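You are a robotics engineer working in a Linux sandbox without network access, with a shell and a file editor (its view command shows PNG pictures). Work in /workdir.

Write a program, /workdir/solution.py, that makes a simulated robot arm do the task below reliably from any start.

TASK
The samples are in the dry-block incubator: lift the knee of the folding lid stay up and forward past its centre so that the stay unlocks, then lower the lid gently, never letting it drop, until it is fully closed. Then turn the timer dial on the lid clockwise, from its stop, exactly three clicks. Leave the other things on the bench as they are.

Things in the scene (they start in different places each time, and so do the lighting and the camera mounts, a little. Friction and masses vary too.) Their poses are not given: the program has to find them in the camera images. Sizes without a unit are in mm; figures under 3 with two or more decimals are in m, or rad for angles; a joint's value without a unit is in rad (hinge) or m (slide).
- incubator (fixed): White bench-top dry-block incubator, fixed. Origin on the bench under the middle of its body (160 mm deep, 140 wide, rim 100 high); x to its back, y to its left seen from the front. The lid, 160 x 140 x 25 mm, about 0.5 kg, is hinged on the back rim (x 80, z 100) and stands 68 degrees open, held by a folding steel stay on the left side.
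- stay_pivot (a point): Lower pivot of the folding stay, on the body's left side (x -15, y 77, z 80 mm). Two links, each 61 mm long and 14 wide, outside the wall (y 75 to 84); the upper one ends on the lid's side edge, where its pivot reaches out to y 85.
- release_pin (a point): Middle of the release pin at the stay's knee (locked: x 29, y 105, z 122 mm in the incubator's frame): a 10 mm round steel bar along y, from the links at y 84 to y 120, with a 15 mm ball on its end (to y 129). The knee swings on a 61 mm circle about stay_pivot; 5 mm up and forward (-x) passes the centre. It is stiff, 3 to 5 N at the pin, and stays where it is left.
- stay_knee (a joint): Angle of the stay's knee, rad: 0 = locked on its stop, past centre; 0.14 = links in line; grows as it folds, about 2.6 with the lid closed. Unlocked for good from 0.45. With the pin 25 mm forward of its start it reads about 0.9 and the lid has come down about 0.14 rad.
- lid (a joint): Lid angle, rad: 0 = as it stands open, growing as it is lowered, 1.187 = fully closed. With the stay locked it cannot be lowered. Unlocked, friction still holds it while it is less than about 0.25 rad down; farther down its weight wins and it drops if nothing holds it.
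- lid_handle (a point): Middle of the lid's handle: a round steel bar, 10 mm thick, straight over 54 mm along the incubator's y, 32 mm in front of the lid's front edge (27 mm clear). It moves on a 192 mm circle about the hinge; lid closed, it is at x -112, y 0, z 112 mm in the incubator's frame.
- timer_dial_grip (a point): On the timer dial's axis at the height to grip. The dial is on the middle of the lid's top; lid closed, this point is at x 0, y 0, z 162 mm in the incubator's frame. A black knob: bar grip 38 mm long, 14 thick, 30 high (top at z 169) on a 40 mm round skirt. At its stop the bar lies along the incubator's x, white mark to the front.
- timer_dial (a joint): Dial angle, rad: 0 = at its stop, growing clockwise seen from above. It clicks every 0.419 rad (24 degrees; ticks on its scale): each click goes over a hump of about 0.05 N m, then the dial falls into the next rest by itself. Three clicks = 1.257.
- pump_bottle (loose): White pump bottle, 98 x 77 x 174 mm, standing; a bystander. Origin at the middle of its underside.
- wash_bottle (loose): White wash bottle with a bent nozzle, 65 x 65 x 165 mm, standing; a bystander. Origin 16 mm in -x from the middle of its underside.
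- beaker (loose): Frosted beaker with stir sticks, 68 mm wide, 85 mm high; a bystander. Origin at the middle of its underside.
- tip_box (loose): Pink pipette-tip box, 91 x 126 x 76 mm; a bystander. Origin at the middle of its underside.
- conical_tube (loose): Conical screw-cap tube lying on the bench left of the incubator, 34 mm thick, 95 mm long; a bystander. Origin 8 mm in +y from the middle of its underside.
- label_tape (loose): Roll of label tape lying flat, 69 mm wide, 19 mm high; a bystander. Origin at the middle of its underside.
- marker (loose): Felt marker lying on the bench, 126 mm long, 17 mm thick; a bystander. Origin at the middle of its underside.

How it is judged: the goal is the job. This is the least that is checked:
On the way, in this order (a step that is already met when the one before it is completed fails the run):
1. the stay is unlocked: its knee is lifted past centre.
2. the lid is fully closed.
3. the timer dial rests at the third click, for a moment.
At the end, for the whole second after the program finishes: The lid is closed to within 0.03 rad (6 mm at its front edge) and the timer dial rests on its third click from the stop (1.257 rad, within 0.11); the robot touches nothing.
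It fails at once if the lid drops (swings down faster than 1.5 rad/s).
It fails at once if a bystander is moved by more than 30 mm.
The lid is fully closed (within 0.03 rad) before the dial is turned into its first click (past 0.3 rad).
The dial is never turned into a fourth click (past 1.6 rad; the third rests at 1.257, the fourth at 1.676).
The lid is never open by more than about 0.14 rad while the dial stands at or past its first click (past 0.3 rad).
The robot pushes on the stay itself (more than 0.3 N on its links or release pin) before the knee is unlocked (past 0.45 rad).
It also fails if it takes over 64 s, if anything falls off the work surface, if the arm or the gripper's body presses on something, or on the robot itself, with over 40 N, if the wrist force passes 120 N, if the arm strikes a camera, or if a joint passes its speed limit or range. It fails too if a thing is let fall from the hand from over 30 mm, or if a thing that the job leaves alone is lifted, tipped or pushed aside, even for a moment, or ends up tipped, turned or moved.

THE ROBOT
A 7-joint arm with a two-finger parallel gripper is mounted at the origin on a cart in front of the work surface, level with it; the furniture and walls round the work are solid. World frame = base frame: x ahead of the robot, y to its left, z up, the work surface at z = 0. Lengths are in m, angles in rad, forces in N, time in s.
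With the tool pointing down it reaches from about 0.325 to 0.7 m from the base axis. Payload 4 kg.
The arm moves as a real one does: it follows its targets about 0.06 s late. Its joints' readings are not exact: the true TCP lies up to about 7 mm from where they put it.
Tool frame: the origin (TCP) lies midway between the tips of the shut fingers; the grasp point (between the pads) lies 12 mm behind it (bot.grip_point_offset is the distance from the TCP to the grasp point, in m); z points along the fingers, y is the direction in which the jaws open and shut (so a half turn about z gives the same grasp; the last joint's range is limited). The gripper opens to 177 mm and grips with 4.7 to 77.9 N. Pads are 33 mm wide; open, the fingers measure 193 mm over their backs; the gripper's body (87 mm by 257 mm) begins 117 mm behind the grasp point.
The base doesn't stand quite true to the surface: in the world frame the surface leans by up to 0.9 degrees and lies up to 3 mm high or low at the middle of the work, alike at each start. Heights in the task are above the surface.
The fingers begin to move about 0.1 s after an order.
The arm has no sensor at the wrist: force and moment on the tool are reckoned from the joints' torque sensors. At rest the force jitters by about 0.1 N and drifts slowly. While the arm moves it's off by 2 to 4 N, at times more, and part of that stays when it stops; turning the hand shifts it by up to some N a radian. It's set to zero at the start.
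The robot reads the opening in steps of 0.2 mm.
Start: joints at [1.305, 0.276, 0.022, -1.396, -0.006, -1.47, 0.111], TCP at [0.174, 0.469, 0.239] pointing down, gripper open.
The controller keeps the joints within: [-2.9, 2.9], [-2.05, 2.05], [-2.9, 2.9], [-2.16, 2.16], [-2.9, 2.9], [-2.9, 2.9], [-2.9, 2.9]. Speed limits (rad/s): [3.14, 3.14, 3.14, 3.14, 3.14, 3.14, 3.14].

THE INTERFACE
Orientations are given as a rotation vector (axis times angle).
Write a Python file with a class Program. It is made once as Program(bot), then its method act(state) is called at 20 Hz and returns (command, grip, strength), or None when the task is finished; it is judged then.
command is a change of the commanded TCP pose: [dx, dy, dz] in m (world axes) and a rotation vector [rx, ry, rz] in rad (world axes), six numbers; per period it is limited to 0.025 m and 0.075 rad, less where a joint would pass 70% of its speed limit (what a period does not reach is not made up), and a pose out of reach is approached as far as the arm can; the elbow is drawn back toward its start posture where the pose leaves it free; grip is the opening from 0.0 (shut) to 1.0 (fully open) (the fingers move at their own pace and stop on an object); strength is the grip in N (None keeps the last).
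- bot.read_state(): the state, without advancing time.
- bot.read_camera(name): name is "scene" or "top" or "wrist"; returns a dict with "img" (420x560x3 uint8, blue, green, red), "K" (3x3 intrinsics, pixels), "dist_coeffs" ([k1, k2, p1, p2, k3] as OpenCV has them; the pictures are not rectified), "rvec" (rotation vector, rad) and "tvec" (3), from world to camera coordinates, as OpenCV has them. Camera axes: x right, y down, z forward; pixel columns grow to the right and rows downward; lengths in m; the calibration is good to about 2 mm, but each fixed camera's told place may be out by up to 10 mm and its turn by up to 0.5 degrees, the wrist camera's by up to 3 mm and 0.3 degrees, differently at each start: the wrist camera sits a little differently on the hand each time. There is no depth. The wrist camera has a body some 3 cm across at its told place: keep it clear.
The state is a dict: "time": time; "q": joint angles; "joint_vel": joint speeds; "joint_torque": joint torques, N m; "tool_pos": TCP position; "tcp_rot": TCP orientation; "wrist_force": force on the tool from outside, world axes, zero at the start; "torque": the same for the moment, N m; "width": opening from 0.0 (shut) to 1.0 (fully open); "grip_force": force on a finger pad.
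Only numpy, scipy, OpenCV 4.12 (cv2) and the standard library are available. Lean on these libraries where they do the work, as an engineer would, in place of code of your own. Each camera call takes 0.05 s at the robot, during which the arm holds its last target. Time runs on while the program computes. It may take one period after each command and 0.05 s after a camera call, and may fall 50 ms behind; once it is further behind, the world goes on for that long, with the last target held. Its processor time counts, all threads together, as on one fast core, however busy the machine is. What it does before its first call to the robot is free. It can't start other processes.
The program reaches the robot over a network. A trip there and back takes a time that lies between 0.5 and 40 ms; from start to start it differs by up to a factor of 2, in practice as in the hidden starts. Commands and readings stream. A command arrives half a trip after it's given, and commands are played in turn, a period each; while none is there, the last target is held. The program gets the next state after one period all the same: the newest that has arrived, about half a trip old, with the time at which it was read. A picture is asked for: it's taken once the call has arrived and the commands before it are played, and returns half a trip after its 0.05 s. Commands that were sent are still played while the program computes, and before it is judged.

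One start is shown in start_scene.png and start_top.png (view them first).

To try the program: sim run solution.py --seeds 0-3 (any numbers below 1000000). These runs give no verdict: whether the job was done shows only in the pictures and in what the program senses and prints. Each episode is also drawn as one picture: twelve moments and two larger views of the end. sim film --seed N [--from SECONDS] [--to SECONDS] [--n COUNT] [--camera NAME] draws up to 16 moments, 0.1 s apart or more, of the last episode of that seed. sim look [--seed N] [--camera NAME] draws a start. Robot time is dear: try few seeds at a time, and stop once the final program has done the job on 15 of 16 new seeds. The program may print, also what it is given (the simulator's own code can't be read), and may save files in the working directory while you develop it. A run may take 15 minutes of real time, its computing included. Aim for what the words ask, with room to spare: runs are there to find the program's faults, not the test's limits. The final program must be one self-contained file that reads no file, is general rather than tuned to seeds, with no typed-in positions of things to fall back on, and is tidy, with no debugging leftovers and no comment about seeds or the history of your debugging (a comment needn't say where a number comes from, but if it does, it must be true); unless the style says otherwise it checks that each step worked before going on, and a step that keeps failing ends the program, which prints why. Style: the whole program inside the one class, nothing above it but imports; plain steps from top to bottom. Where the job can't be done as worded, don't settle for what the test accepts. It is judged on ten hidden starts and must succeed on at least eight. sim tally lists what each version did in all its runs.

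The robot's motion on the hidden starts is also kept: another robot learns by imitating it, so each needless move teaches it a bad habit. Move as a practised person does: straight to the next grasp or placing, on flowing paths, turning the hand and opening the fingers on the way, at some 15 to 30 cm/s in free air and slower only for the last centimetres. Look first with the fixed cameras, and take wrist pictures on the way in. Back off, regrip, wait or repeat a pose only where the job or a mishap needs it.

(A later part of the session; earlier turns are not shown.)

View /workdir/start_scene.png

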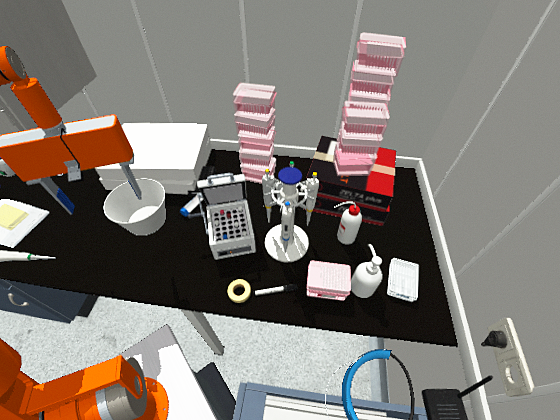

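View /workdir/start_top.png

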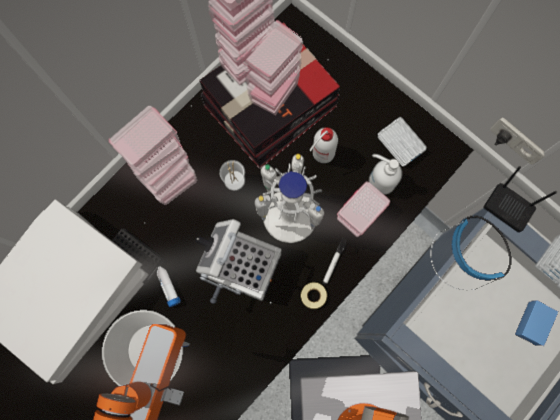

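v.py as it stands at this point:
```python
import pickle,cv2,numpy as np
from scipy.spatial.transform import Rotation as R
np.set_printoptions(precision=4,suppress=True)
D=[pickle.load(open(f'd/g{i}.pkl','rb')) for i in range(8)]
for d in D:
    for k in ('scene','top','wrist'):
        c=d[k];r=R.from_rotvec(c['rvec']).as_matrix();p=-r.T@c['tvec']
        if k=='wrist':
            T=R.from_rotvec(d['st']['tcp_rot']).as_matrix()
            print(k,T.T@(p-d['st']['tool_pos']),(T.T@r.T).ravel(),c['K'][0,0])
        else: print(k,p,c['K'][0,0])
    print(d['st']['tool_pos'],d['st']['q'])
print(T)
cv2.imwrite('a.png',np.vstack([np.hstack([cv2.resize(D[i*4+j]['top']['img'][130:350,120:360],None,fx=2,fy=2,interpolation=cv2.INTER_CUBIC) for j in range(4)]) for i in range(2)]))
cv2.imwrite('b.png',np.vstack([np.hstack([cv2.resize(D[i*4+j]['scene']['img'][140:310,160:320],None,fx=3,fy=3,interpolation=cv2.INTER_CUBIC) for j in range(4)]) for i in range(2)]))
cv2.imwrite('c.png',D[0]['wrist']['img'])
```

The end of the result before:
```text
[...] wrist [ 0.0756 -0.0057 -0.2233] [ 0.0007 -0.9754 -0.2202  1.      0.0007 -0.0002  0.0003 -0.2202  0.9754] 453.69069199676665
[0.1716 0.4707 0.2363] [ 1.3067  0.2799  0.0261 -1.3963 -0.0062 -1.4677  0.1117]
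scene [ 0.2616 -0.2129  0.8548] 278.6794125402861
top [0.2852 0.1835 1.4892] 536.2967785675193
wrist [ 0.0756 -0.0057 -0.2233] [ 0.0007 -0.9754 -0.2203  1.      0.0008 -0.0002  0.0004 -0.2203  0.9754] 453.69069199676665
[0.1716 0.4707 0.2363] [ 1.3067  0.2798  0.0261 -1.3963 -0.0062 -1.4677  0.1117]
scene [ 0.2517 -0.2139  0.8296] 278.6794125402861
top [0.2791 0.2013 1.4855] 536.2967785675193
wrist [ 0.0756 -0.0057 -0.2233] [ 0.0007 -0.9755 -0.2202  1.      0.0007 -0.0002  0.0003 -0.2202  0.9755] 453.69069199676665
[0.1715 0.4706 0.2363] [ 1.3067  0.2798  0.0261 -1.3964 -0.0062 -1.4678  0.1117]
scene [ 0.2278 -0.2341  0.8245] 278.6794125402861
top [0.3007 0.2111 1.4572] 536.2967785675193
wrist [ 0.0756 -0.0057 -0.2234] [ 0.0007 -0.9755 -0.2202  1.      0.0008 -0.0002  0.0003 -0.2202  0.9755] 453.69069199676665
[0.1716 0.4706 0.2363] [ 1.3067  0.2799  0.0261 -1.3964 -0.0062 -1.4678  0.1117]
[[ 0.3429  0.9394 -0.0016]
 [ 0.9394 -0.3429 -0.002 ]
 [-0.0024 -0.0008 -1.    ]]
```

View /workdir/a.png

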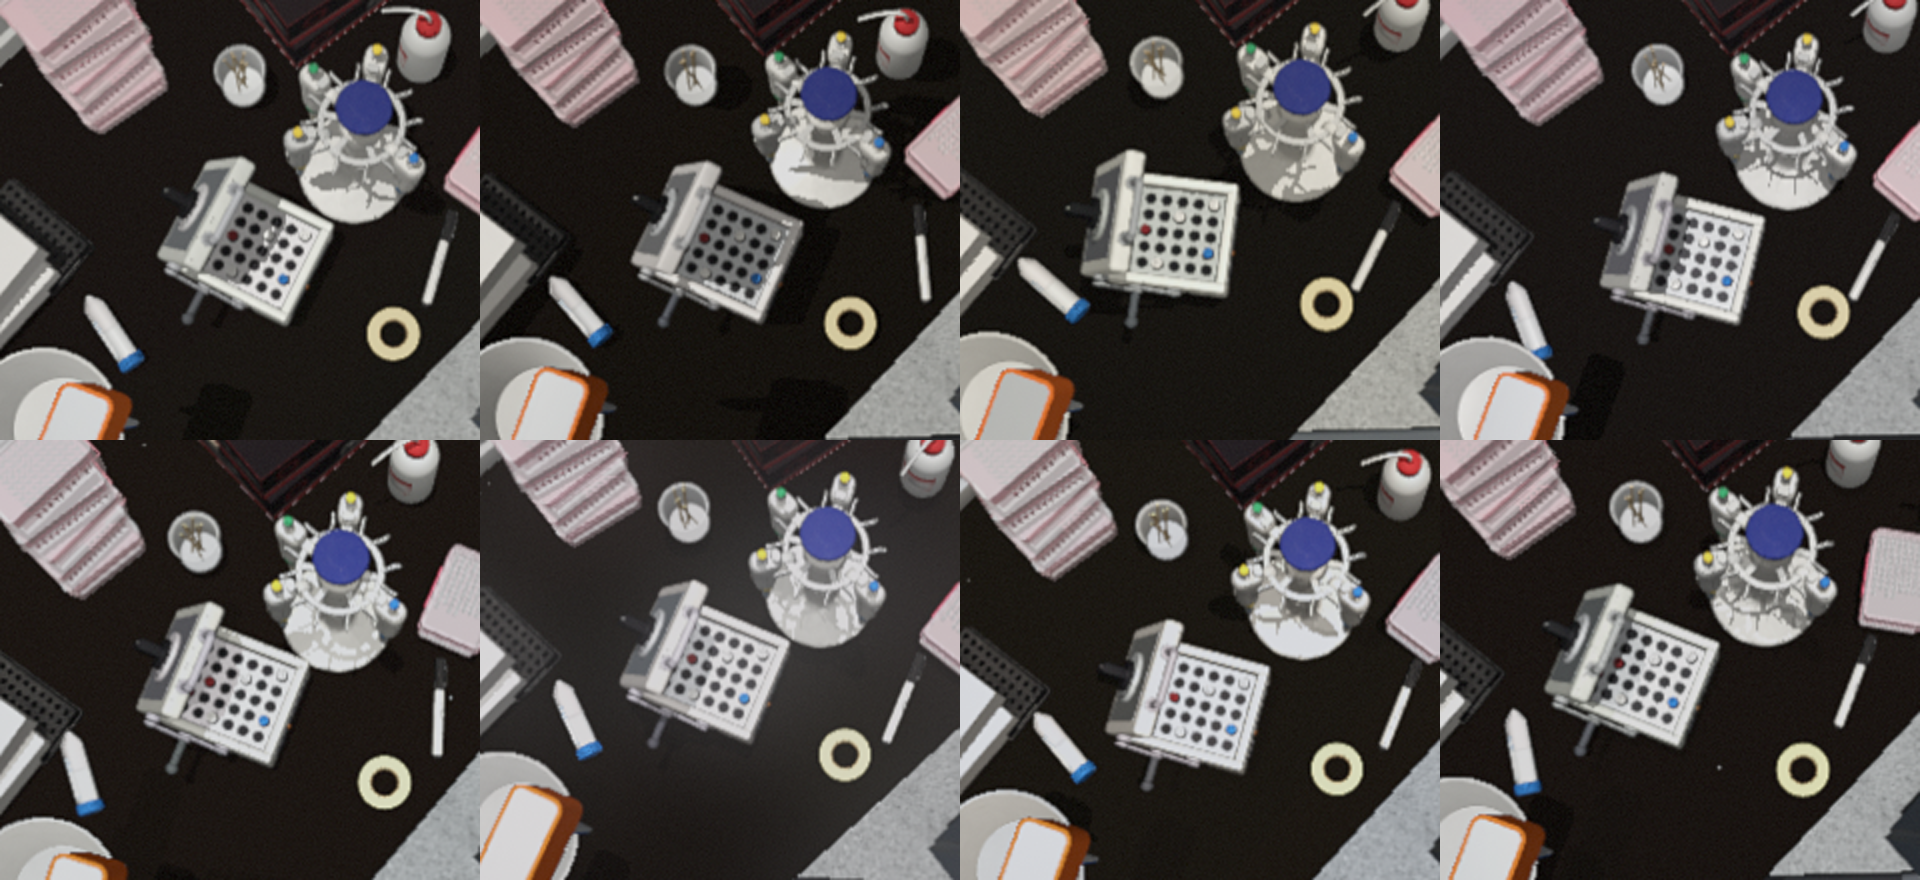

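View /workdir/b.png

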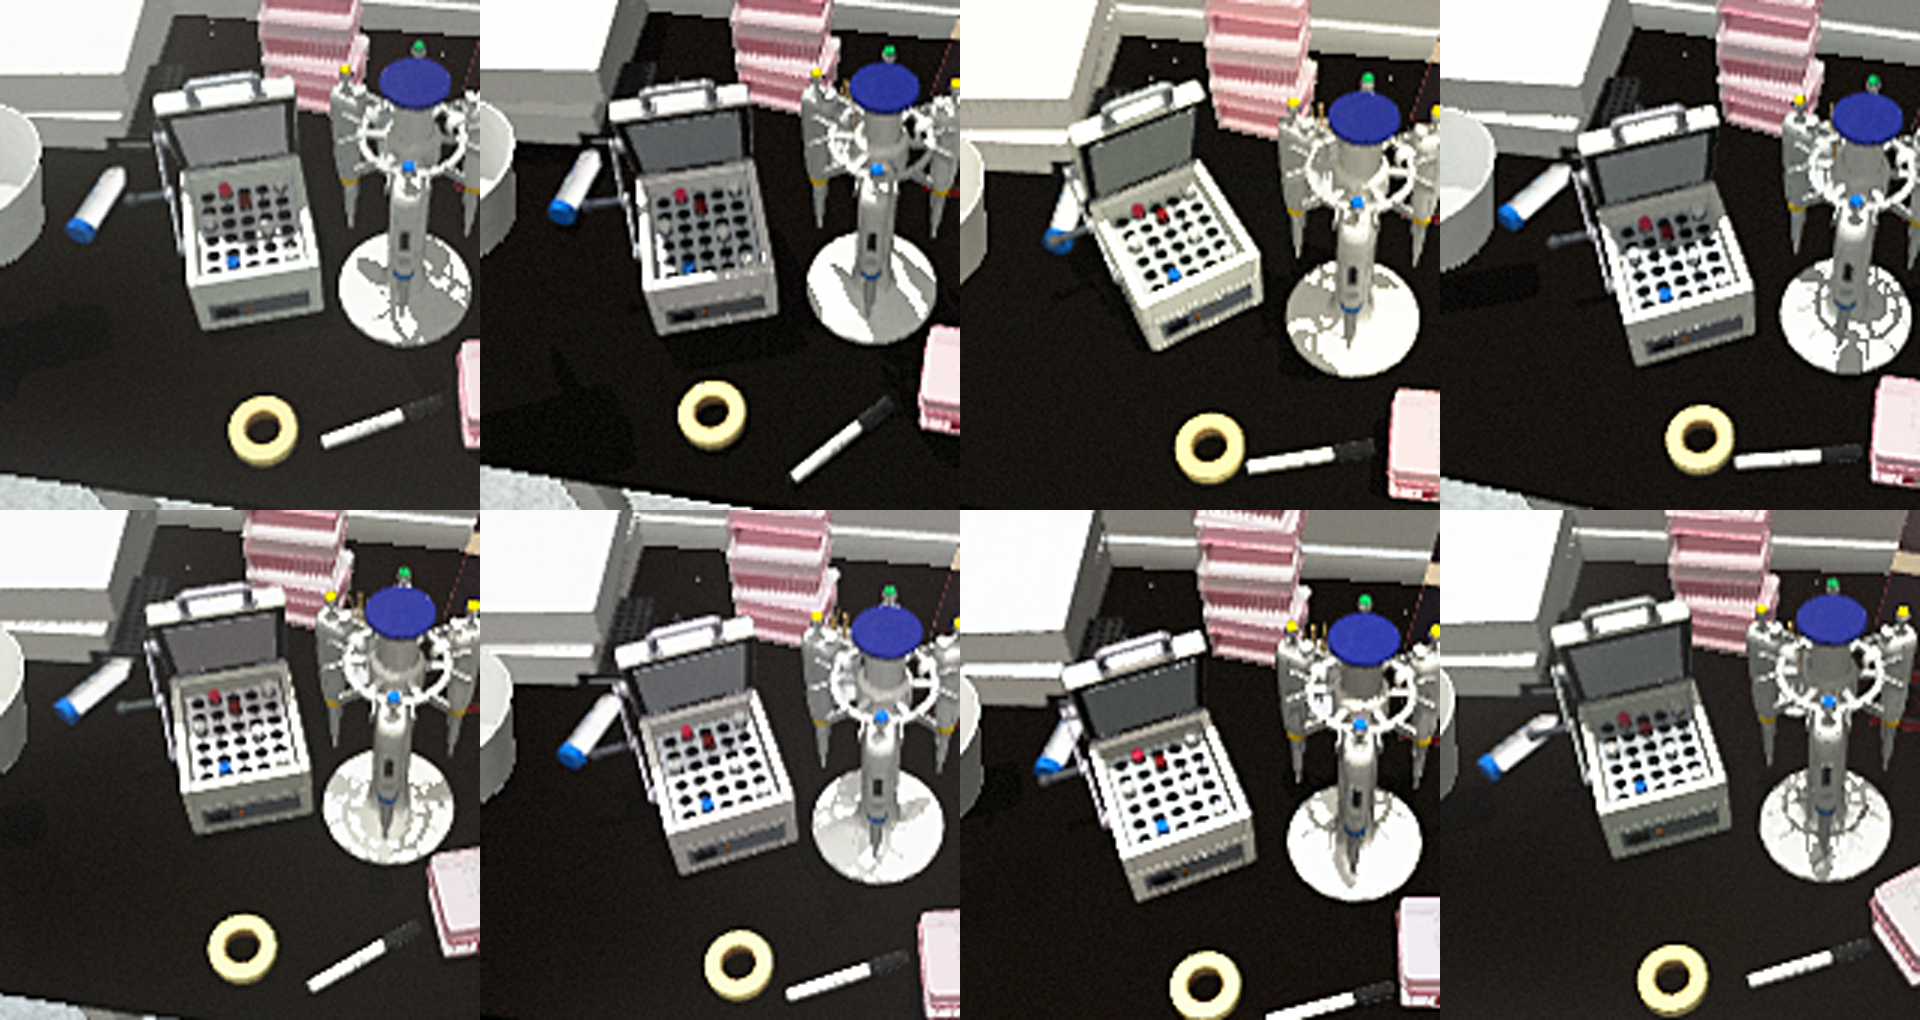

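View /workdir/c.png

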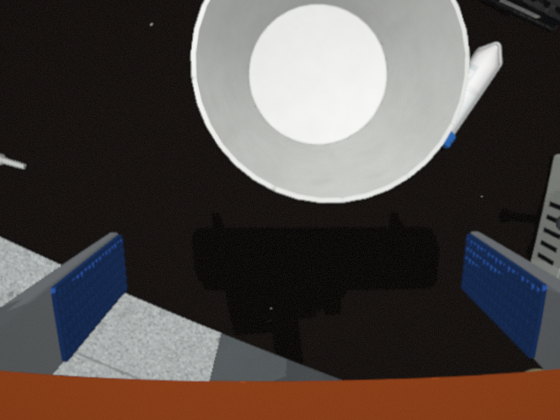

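```bash
cd /workdir; cat > u.py <<'E'
import pickle,cv2,numpy as np
from scipy.spatial.transform import Rotation as R
np.set_printoptions(precision=4,suppress=True,linewidth=160)
def proj(c,P): return cv2.projectPoints(np.asarray(P,float).reshape(-1,3),c['rvec'],c['tvec'],c['K'],c['dist_coeffs'])[0][:,0]
def ray(c,uv):
    n=cv2.undistortPoints(np.array(uv,float).reshape(-1,1,2),c['K'],c['dist_coeffs'])[:,0]
    r=R.from_rotvec(c['rvec']).as_matrix(); return -r.T@c['tvec'],np.c_[n,np.ones(len(n))]@r
def tri(cs,uvs):
    A=0;b=0
    for c,uv in zip(cs,uvs):
        o,d=ray(c,uv);d=d[0]/np.linalg.norm(d);M=np.eye(3)-np.outer(d,d);A=A+M;b=b+M@o
    return np.linalg.solve(A,b)
def rect(c,z,x0,x1,y0,y1,s):
    X,Y=np.meshgrid(np.arange(x1,x0,-s),np.arange(y1,y0,-s),indexing='ij')
    uv=proj(c,np.stack([X,Y,X*0+z],-1)).reshape(*X.shape,2).astype('f4')
    return cv2.remap(c['img'],uv,None,cv2.INTER_CUBIC)
E
cat > v.py <<'E'
from u import *
d=pickle.load(open('d/g0.pkl','rb'))
o=[]
for k in('top','scene'):
    im=rect(d[k],.09,0,1,-.4,.6,.001)
    for i in range(0,1000,100):
        cv2.line(im,(0,i),(1000,i),(0,255,0));cv2.line(im,(i,0),(i,1000),(0,255,0))
        cv2.putText(im,'%.1f'%(1-i/1000),(0,i+12),0,.5,(0,255,255));cv2.putText(im,'%.1f'%(.6-i/1000),(i,990),0,.5,(0,255,255))
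    o.append(im)
cv2.imwrite('a.png',np.hstack(o))
print('carousel top',tri([d['top'],d['scene']],[(120+364/2,130+108/2),(160+414/3,140+84/3)]))
print('yellow',tri([d['top'],d['scene']],[(120+298/2,130+132/2),(160+345/3,140+71/3)]))
print('blue',tri([d['top'],d['scene']],[(120+413/2,130+159/2),(160+408/3,140+167/3)]))
print('ball',tri([d['top'],d['scene']],[(120+188/2,130+318/2),(160+131/3,140+197/3)]))
print('bluetube',tri([d['top'],d['scene']],[(120+284/2,130+280/2),(160+233/3,140+260/3)]))
E
python3 v.py; sim look --seed 0 --camera side
```

View /workdir/a.png

```text
carousel top [0.6018 0.164  0.3262]
yellow [0.5804 0.237  0.3029]
blue [0.5496 0.1091 0.3017]
ball [0.3846 0.3768 0.1351]
bluetube [0.4355 0.259  0.1009]
refused: cameras: scene, top, wrist
```

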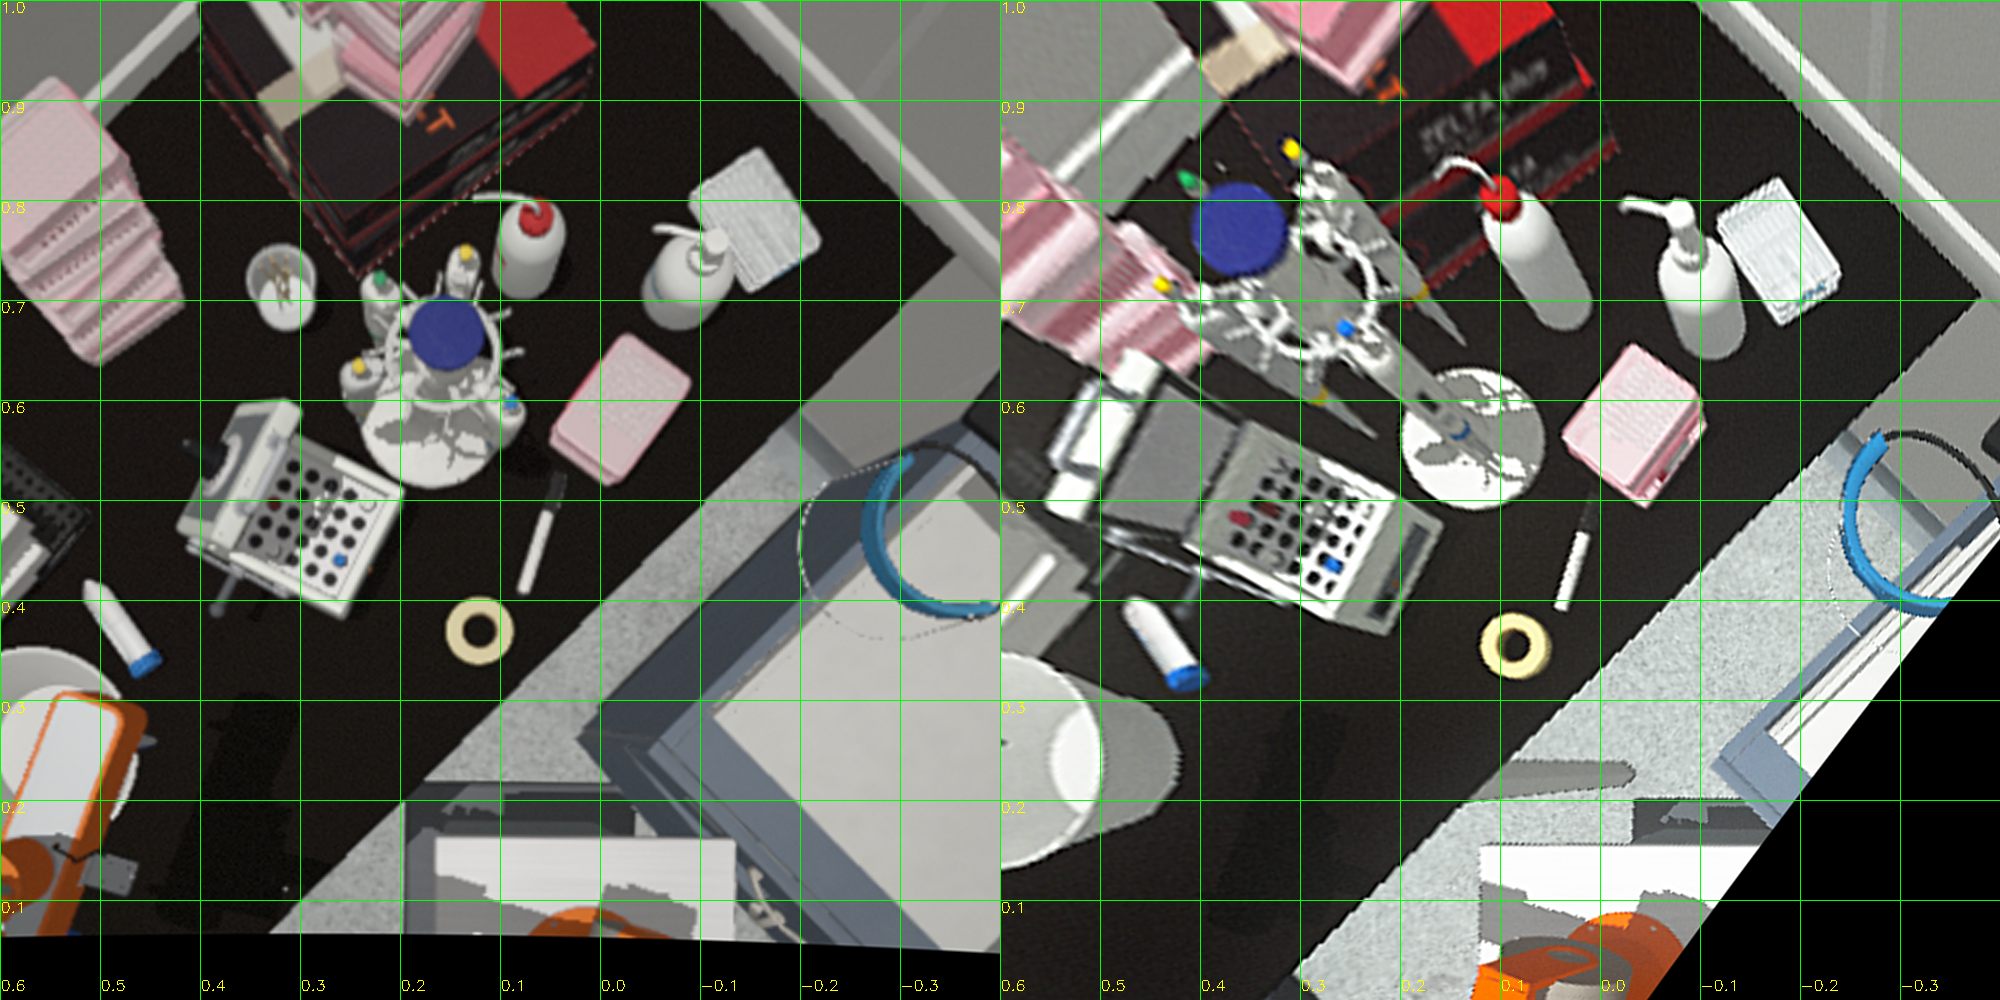

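```bash
cd /workdir; cat > explore.py <<'E'
import numpy as np, cv2, pickle
from scipy.spatial.transform import Rotation as R
class Program:
    def __init__(s,bot):
        s.bot=bot; s.g=None; s.log=[]; s.pics=[]
    def act(s,st):
        s.st=st
        if s.g is None:
            s.p=np.array(st['tool_pos']); s.r=R.from_rotvec(st['tcp_rot']); s.g=s.run()
        s.log.append((st,s.p.copy(),s.r.as_rotvec()))
        return next(s.g,None)
    def go(s,p,r,T,g,shot=False):
        p0,r0=s.p,s.r; n=int(T*20); dr=(r*r0.inv()).as_rotvec()
        for i in range(1,n+1):
            u=i/n; u=u*u*(3-2*u)
            pp=p0+(p-p0)*u; rr=R.from_rotvec(dr*u)*r0
            c=np.r_[pp-s.p,(rr*s.r.inv()).as_rotvec()]; s.p,s.r=pp,rr
            yield c,g,20
            if shot and i==n//2: s.pics.append((s.bot.read_camera('wrist'),s.st))
        for i in range(5): yield np.zeros(6),g,20
        s.pics.append((s.bot.read_camera('wrist'),s.st))
    def run(s):
        Y=R.from_euler('z',62,degrees=True); O=np.array([.485,.30,0])
        W=lambda *p:O+Y.apply(p)
        def H(t,yaw=0): return Y*R.from_euler('z',yaw,degrees=True)*R.from_euler('x',-t,degrees=True)*R.from_matrix([[0,-1,0],[-1,0,0],[0,0,-1]])
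        yield from s.go(W(0.02,.19,.25),H(22),2.2,.3)
        yield from s.go(W(0.02,.16,.19),H(22),1,.3,True)
        yield from s.go(W(-.1,.10,.22),H(20),1.2,.3,True)
        yield from s.go(W(-.12,.02,.2),H(20),1.2,0)
        yield from s.go(W(-.1,.05,.36),H(20),1.2,.3)
        yield from s.go(W(0,.0,.38),H(20),1.2,.3)
        yield from s.go(W(-.05,-.08,.42),H(10),1.2,.3)
        yield from s.go(W(.08,.06,.38),H(20),1.2,.3)
        yield from s.go(W(.02,.18,.33),H(45),1.4,.3)
        yield from s.go(W(.02,.19,.22),H(50),1.2,.3)
        pickle.dump((s.pics,s.log,s.bot.read_camera('scene'),s.bot.read_camera('top')),open('/workdir/d/e0.pkl','wb'))
E
sim run explore.py --seeds 0-0; ls pics; cat > v.py <<'E'
from u import *
P,L,sc,tp=pickle.load(open('d/e0.pkl','rb'))
im=[p[0]['img'] for p in P]
cv2.imwrite('a.png',np.vstack([np.hstack(im[i*3:i*3+3]) for i in range(4)]))
E
python3 v.py
```

View /workdir/a.png

```text
seed 0: ran (17.52 s)
  peaks (forces smoothed over 0.04 s; joint_speed as a share of its limit): {'wrist_N': 4.24, 'joint_speed': 0.37}
seed 0 drawn, picture: /workdir/pics/film_9_0.png
1 run
film_9_0.png
```

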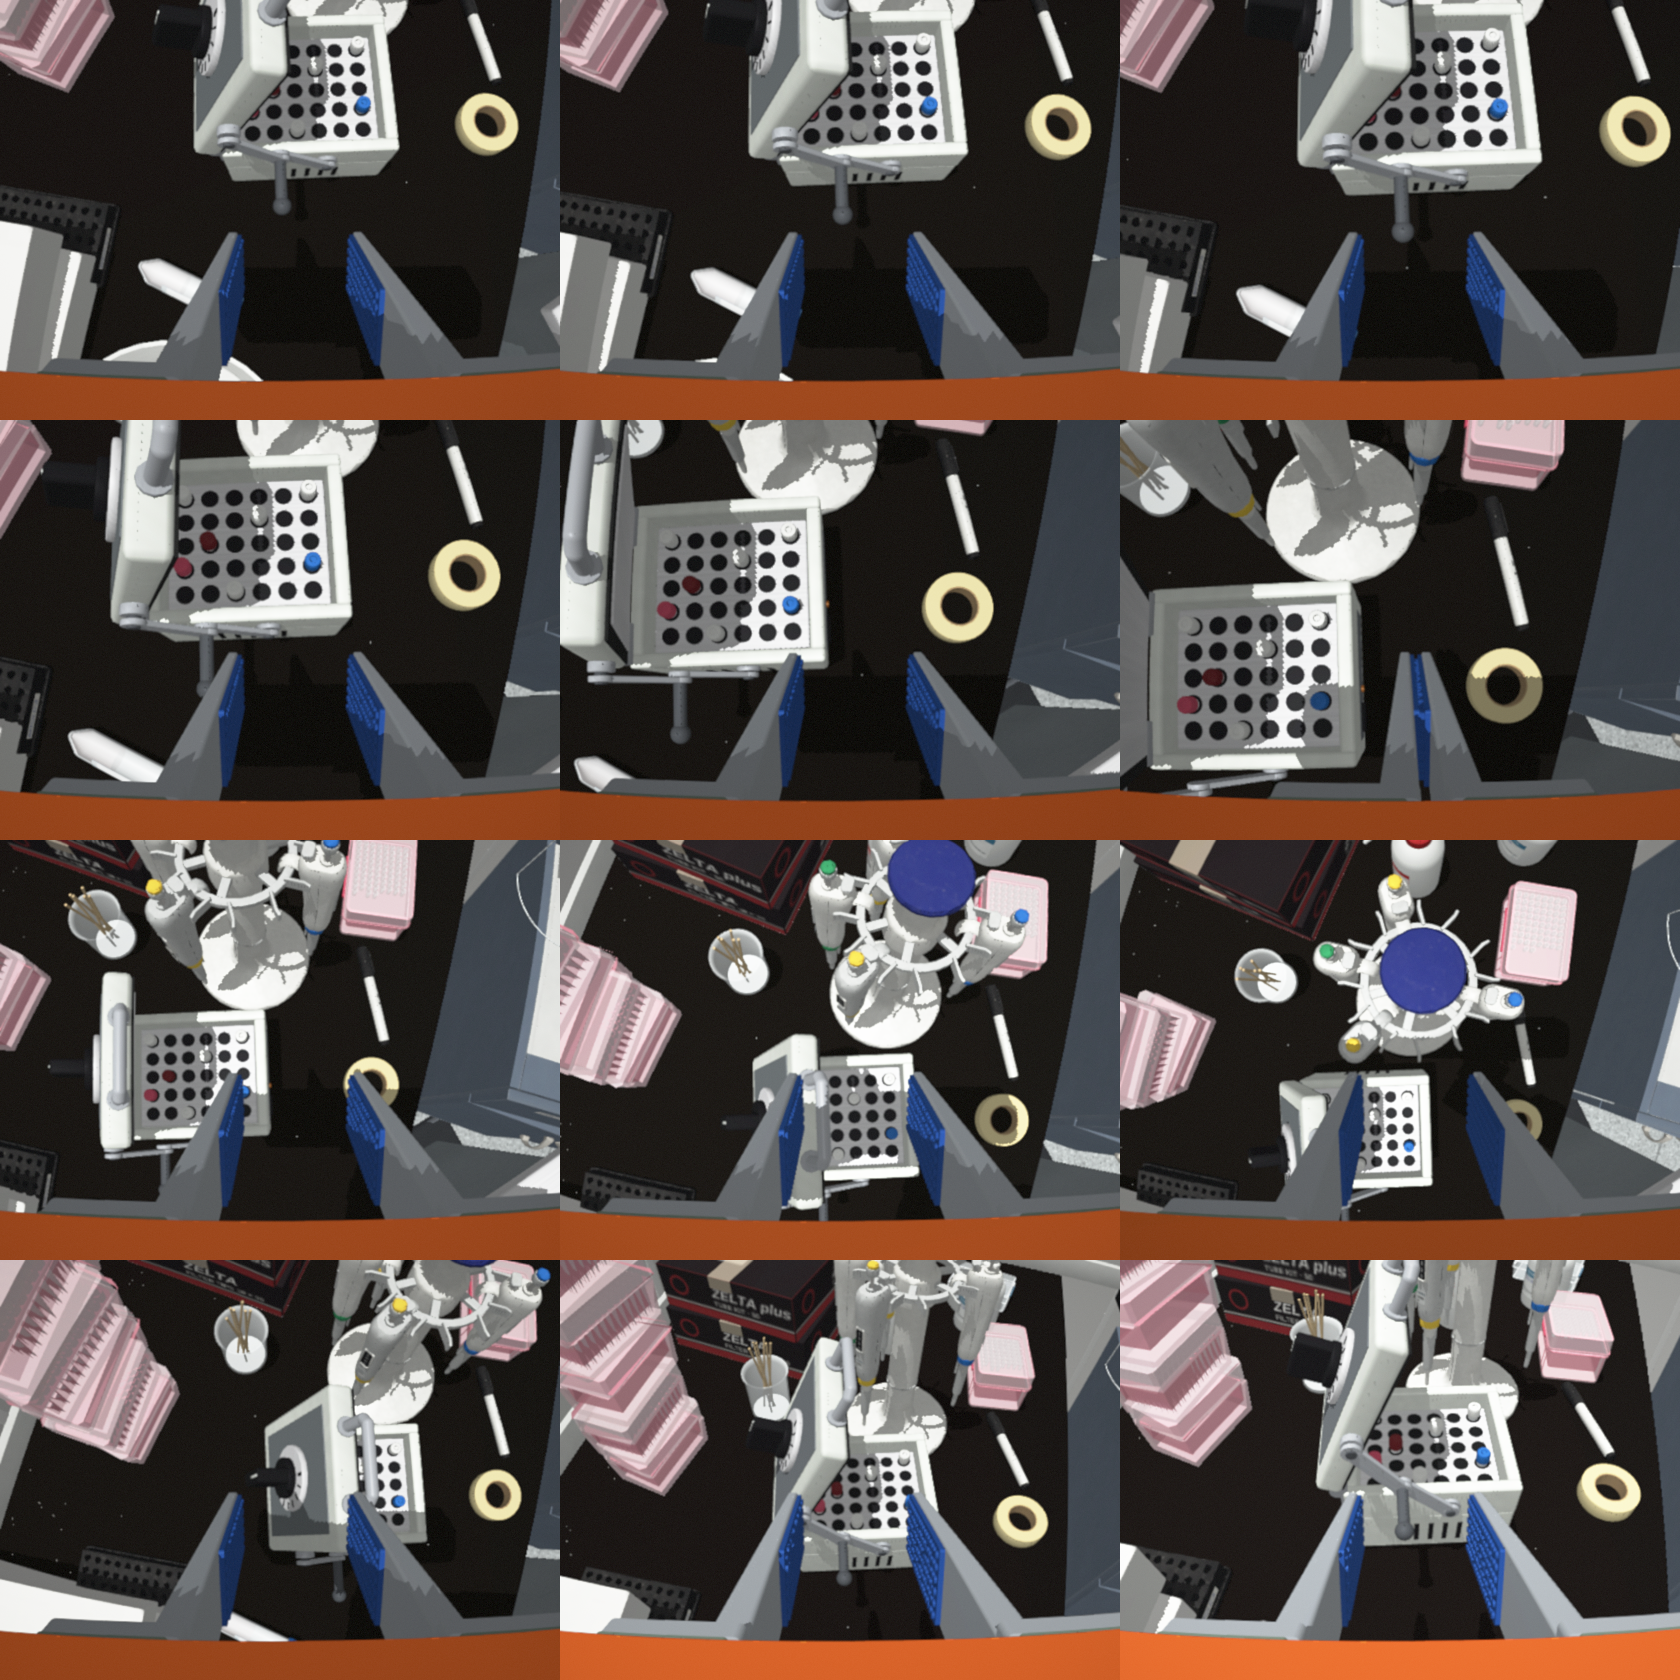

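```bash
cd /workdir; cat > v.py <<'E'
from u import *
P,L,sc,tp=pickle.load(open('d/e0.pkl','rb'))
z=lambda i,x,y:cv2.resize(P[i][0]['img'][y:y+300,x:x+300],None,fx=3,fy=3,interpolation=cv2.INTER_CUBIC)
g=lambda im:(255*(im/255.)**.6).astype('u1')
cv2.imwrite('a.png',g(np.vstack([np.hstack([z(5,0,110),z(4,0,40)]),np.hstack([z(11,130,20),z(9,200,100)])])))
for st,p,r in L[::10]:
    print('%.2f'%st['time'],st['q'],(st['tool_pos']-p)*1e3,st['wrist_force'].round(1),st['torque'].round(2))
E
python3 v.py
```

View /workdir/a.png

View /workdir/pics/film_9_0.png

```text
0.00 [ 1.3067  0.2798  0.0261 -1.3963 -0.0062 -1.4678  0.1117] [0. 0. 0.] [0. 0. 0.] [-0. -0. -0.]
0.50 [ 1.3294  0.2598 -0.0139 -1.4221 -0.0374 -1.4352  0.2837] [-1.6174  1.8582  1.7626] [ 0.2 -0.6 -0.9] [-0.16 -0.01  0.01]
1.00 [ 1.3961  0.2404 -0.1015 -1.4717 -0.141  -1.3844  0.7835] [-3.8523  1.0391  1.9519] [ 0.3 -0.5 -1.2] [-0.14  0.17 -0.02]
1.50 [ 1.4473  0.2814 -0.1879 -1.464  -0.2496 -1.3918  1.3402] [-3.6779  0.0393  1.96  ] [ 1.9 -0.6  0.2] [-0.04  0.   -0.1 ]
2.00 [ 1.4478  0.3527 -0.2386 -1.4039 -0.2927 -1.4371  1.6985] [-1.5355  1.5126  1.9024] [ 1.1 -3.5 -1.4] [-0.37  0.33 -0.3 ]
2.55 [ 1.4264  0.3646 -0.2276 -1.3918 -0.305  -1.4524  1.7526] [ 2.9711 -1.4654  2.3935] [ 2.1 -5.2 -0.1] [-0.61  0.06 -0.47]
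3.10 [ 1.3908  0.3674 -0.2175 -1.4664 -0.3127 -1.3673  1.7548] [ 1.8365 -2.13    7.0222] [ 2.7 -4.5  2. ] [-0.56 -0.13 -0.44]
3.60 [ 1.3604  0.3831 -0.2094 -1.5283 -0.3204 -1.2868  1.7571] [ 2.4532 -2.1774  2.1971] [ 0.9 -4.3 -0.1] [-0.47  0.23 -0.38]
4.16 [ 1.3495  0.3503 -0.1996 -1.564  -0.3265 -1.2815  1.7516] [ 0.5807  5.5567 -0.2988] [ 2.  -2.1  0.5] [-0.11 -0.02 -0.2 ]
4.71 [ 1.3211  0.1928 -0.2339 -1.7071 -0.3335 -1.266   1.6868] [1.8636 6.9228 0.4798] [ 3.  -4.8  2.4] [-0.51 -0.34 -0.39]
5.21 [ 1.2869  0.1063 -0.2448 -1.7718 -0.3416 -1.2727  1.6435] [ 3.0285 -3.7929  2.4271] [ 0.  -5.9  1.8] [-0.73  0.17 -0.48]
5.76 [ 1.2506  0.1043 -0.232  -1.7824 -0.3442 -1.2539  1.6179] [-1.917   2.0237  3.1575] [ 0.7 -2.2 -0. ] [-0.18  0.22 -0.21]
6.26 [ 1.1512  0.1156 -0.2621 -1.8039 -0.3445 -1.1792  1.5093] [-0.3578  0.4387  4.0716] [ 1.9 -4.4 -0.7] [-0.5   0.09 -0.37]
6.76 [ 1.0914  0.1246 -0.2603 -1.8107 -0.3399 -1.1473  1.4614] [ 2.4399 -3.2574  1.7805] [ 0.5 -3.3  0.2] [-0.35  0.24 -0.28]
7.31 [ 1.0797  0.1014 -0.2235 -1.7441 -0.3402 -1.24    1.4545] [ 2.9199 -4.7195 -7.6492] [ 2.3 -5.7 -1. ] [-0.73  0.05 -0.5 ]
7.81 [ 1.0767  0.0828 -0.1646 -1.5059 -0.3367 -1.4971  1.4199] [ 3.2124 -3.4675 -5.9924] [ 3.1 -5.7  0.5] [-0.75 -0.14 -0.51]
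8.31 [ 1.0616  0.0886 -0.1341 -1.4085 -0.3363 -1.5885  1.4059] [ 2.131  -2.021   2.4341] [ 0.9 -5.   1.7] [-0.59  0.04 -0.43]
8.87 [ 1.0167  0.1555 -0.1186 -1.3194 -0.3276 -1.6011  1.3727] [-2.8575 -5.3772  1.0589] [ 1.3 -4.7 -0. ] [-0.56  0.07 -0.4 ]
9.37 [ 0.9345  0.3101 -0.0832 -1.0921 -0.3184 -1.6558  1.3088] [-1.5708 -4.5375  0.8472] [ 2.6 -3.8 -0.9] [-0.43  0.02 -0.33]
9.87 [ 0.9111  0.3529 -0.0651 -1.0225 -0.3202 -1.679   1.2945] [ 1.9967 -1.1374  1.6182] [ 1.6 -6.7  1.2] [-0.86 -0.04 -0.57]
10.42 [ 0.8088  0.3655 -0.0518 -0.9385 -0.2673 -1.7363  1.1966] [-0.4345  2.3867  0.7973] [ 1.9 -4.6  0.5] [-0.61 -0.07 -0.39]
10.92 [ 0.6118  0.432  -0.0065 -0.7294 -0.1834 -1.8843  1.0354] [ 1.5359 -1.6194  1.6378] [ 2.5 -3.8 -1.7] [-0.54 -0.08 -0.26]
11.47 [ 0.575   0.4521  0.0216 -0.6772 -0.1741 -1.9229  1.0149] [1.7752 0.2422 2.3289] [ 1.5 -4.1 -1.4] [-0.7  -0.04 -0.33]
11.97 [ 0.7368  0.4381  0.0228 -0.7709 -0.2474 -1.8487  1.1756] [  6.1641 -12.9391   3.7906] [ 1.8 -5.6 -1.5] [-0.8   0.02 -0.4 ]
12.47 [ 0.9614  0.4974  0.0319 -0.7825 -0.3606 -1.815   1.3884] [ 1.4207 -6.8238  3.0625] [ 2.9 -4.2  1. ] [-0.59 -0.27 -0.44]
13.02 [ 0.9895  0.5162  0.0267 -0.7683 -0.3776 -1.8145  1.4083] [ 4.3097 -2.0693  3.2044] [ 3.1 -6.2  1.5] [-0.81 -0.2  -0.55]
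13.52 [ 1.1856  0.4234 -0.0466 -1.0527 -0.4833 -1.6895  1.5875] [10.5248 -2.2389  3.4926] [ 1.8 -3.7  1.6] [-0.34  0.03 -0.4 ]
14.02 [ 1.4605  0.3834 -0.0905 -1.3308 -0.65   -1.6448  1.8858] [7.0397 2.2811 2.7297] [ 2.1 -4.2 -0.5] [-0.17  0.43 -0.52]
14.52 [ 1.5423  0.3912 -0.1085 -1.3929 -0.6899 -1.6601  1.9753] [ 2.6605 -1.2064  2.7568] [ 1.6 -5.   2.7] [-0.26  0.17 -0.66]
15.07 [ 1.5705  0.4152 -0.1269 -1.458  -0.6917 -1.611   2.035 ] [ 2.1494 -2.4382  7.8317] [ 0.9 -5.5  4.3] [-0.33  0.06 -0.76]
15.57 [ 1.6145  0.4866 -0.1455 -1.5767 -0.7114 -1.508   2.173 ] [ 2.3566 -2.004   6.7278] [ 2.5 -5.8  2.8] [-0.23  0.1  -0.74]
16.07 [ 1.6302  0.5118 -0.158  -1.6012 -0.7156 -1.4803  2.2081] [ 2.6549 -1.9803  2.6601] [ 0.2 -2.9  2.8] [ 0.05  0.36 -0.41]
```

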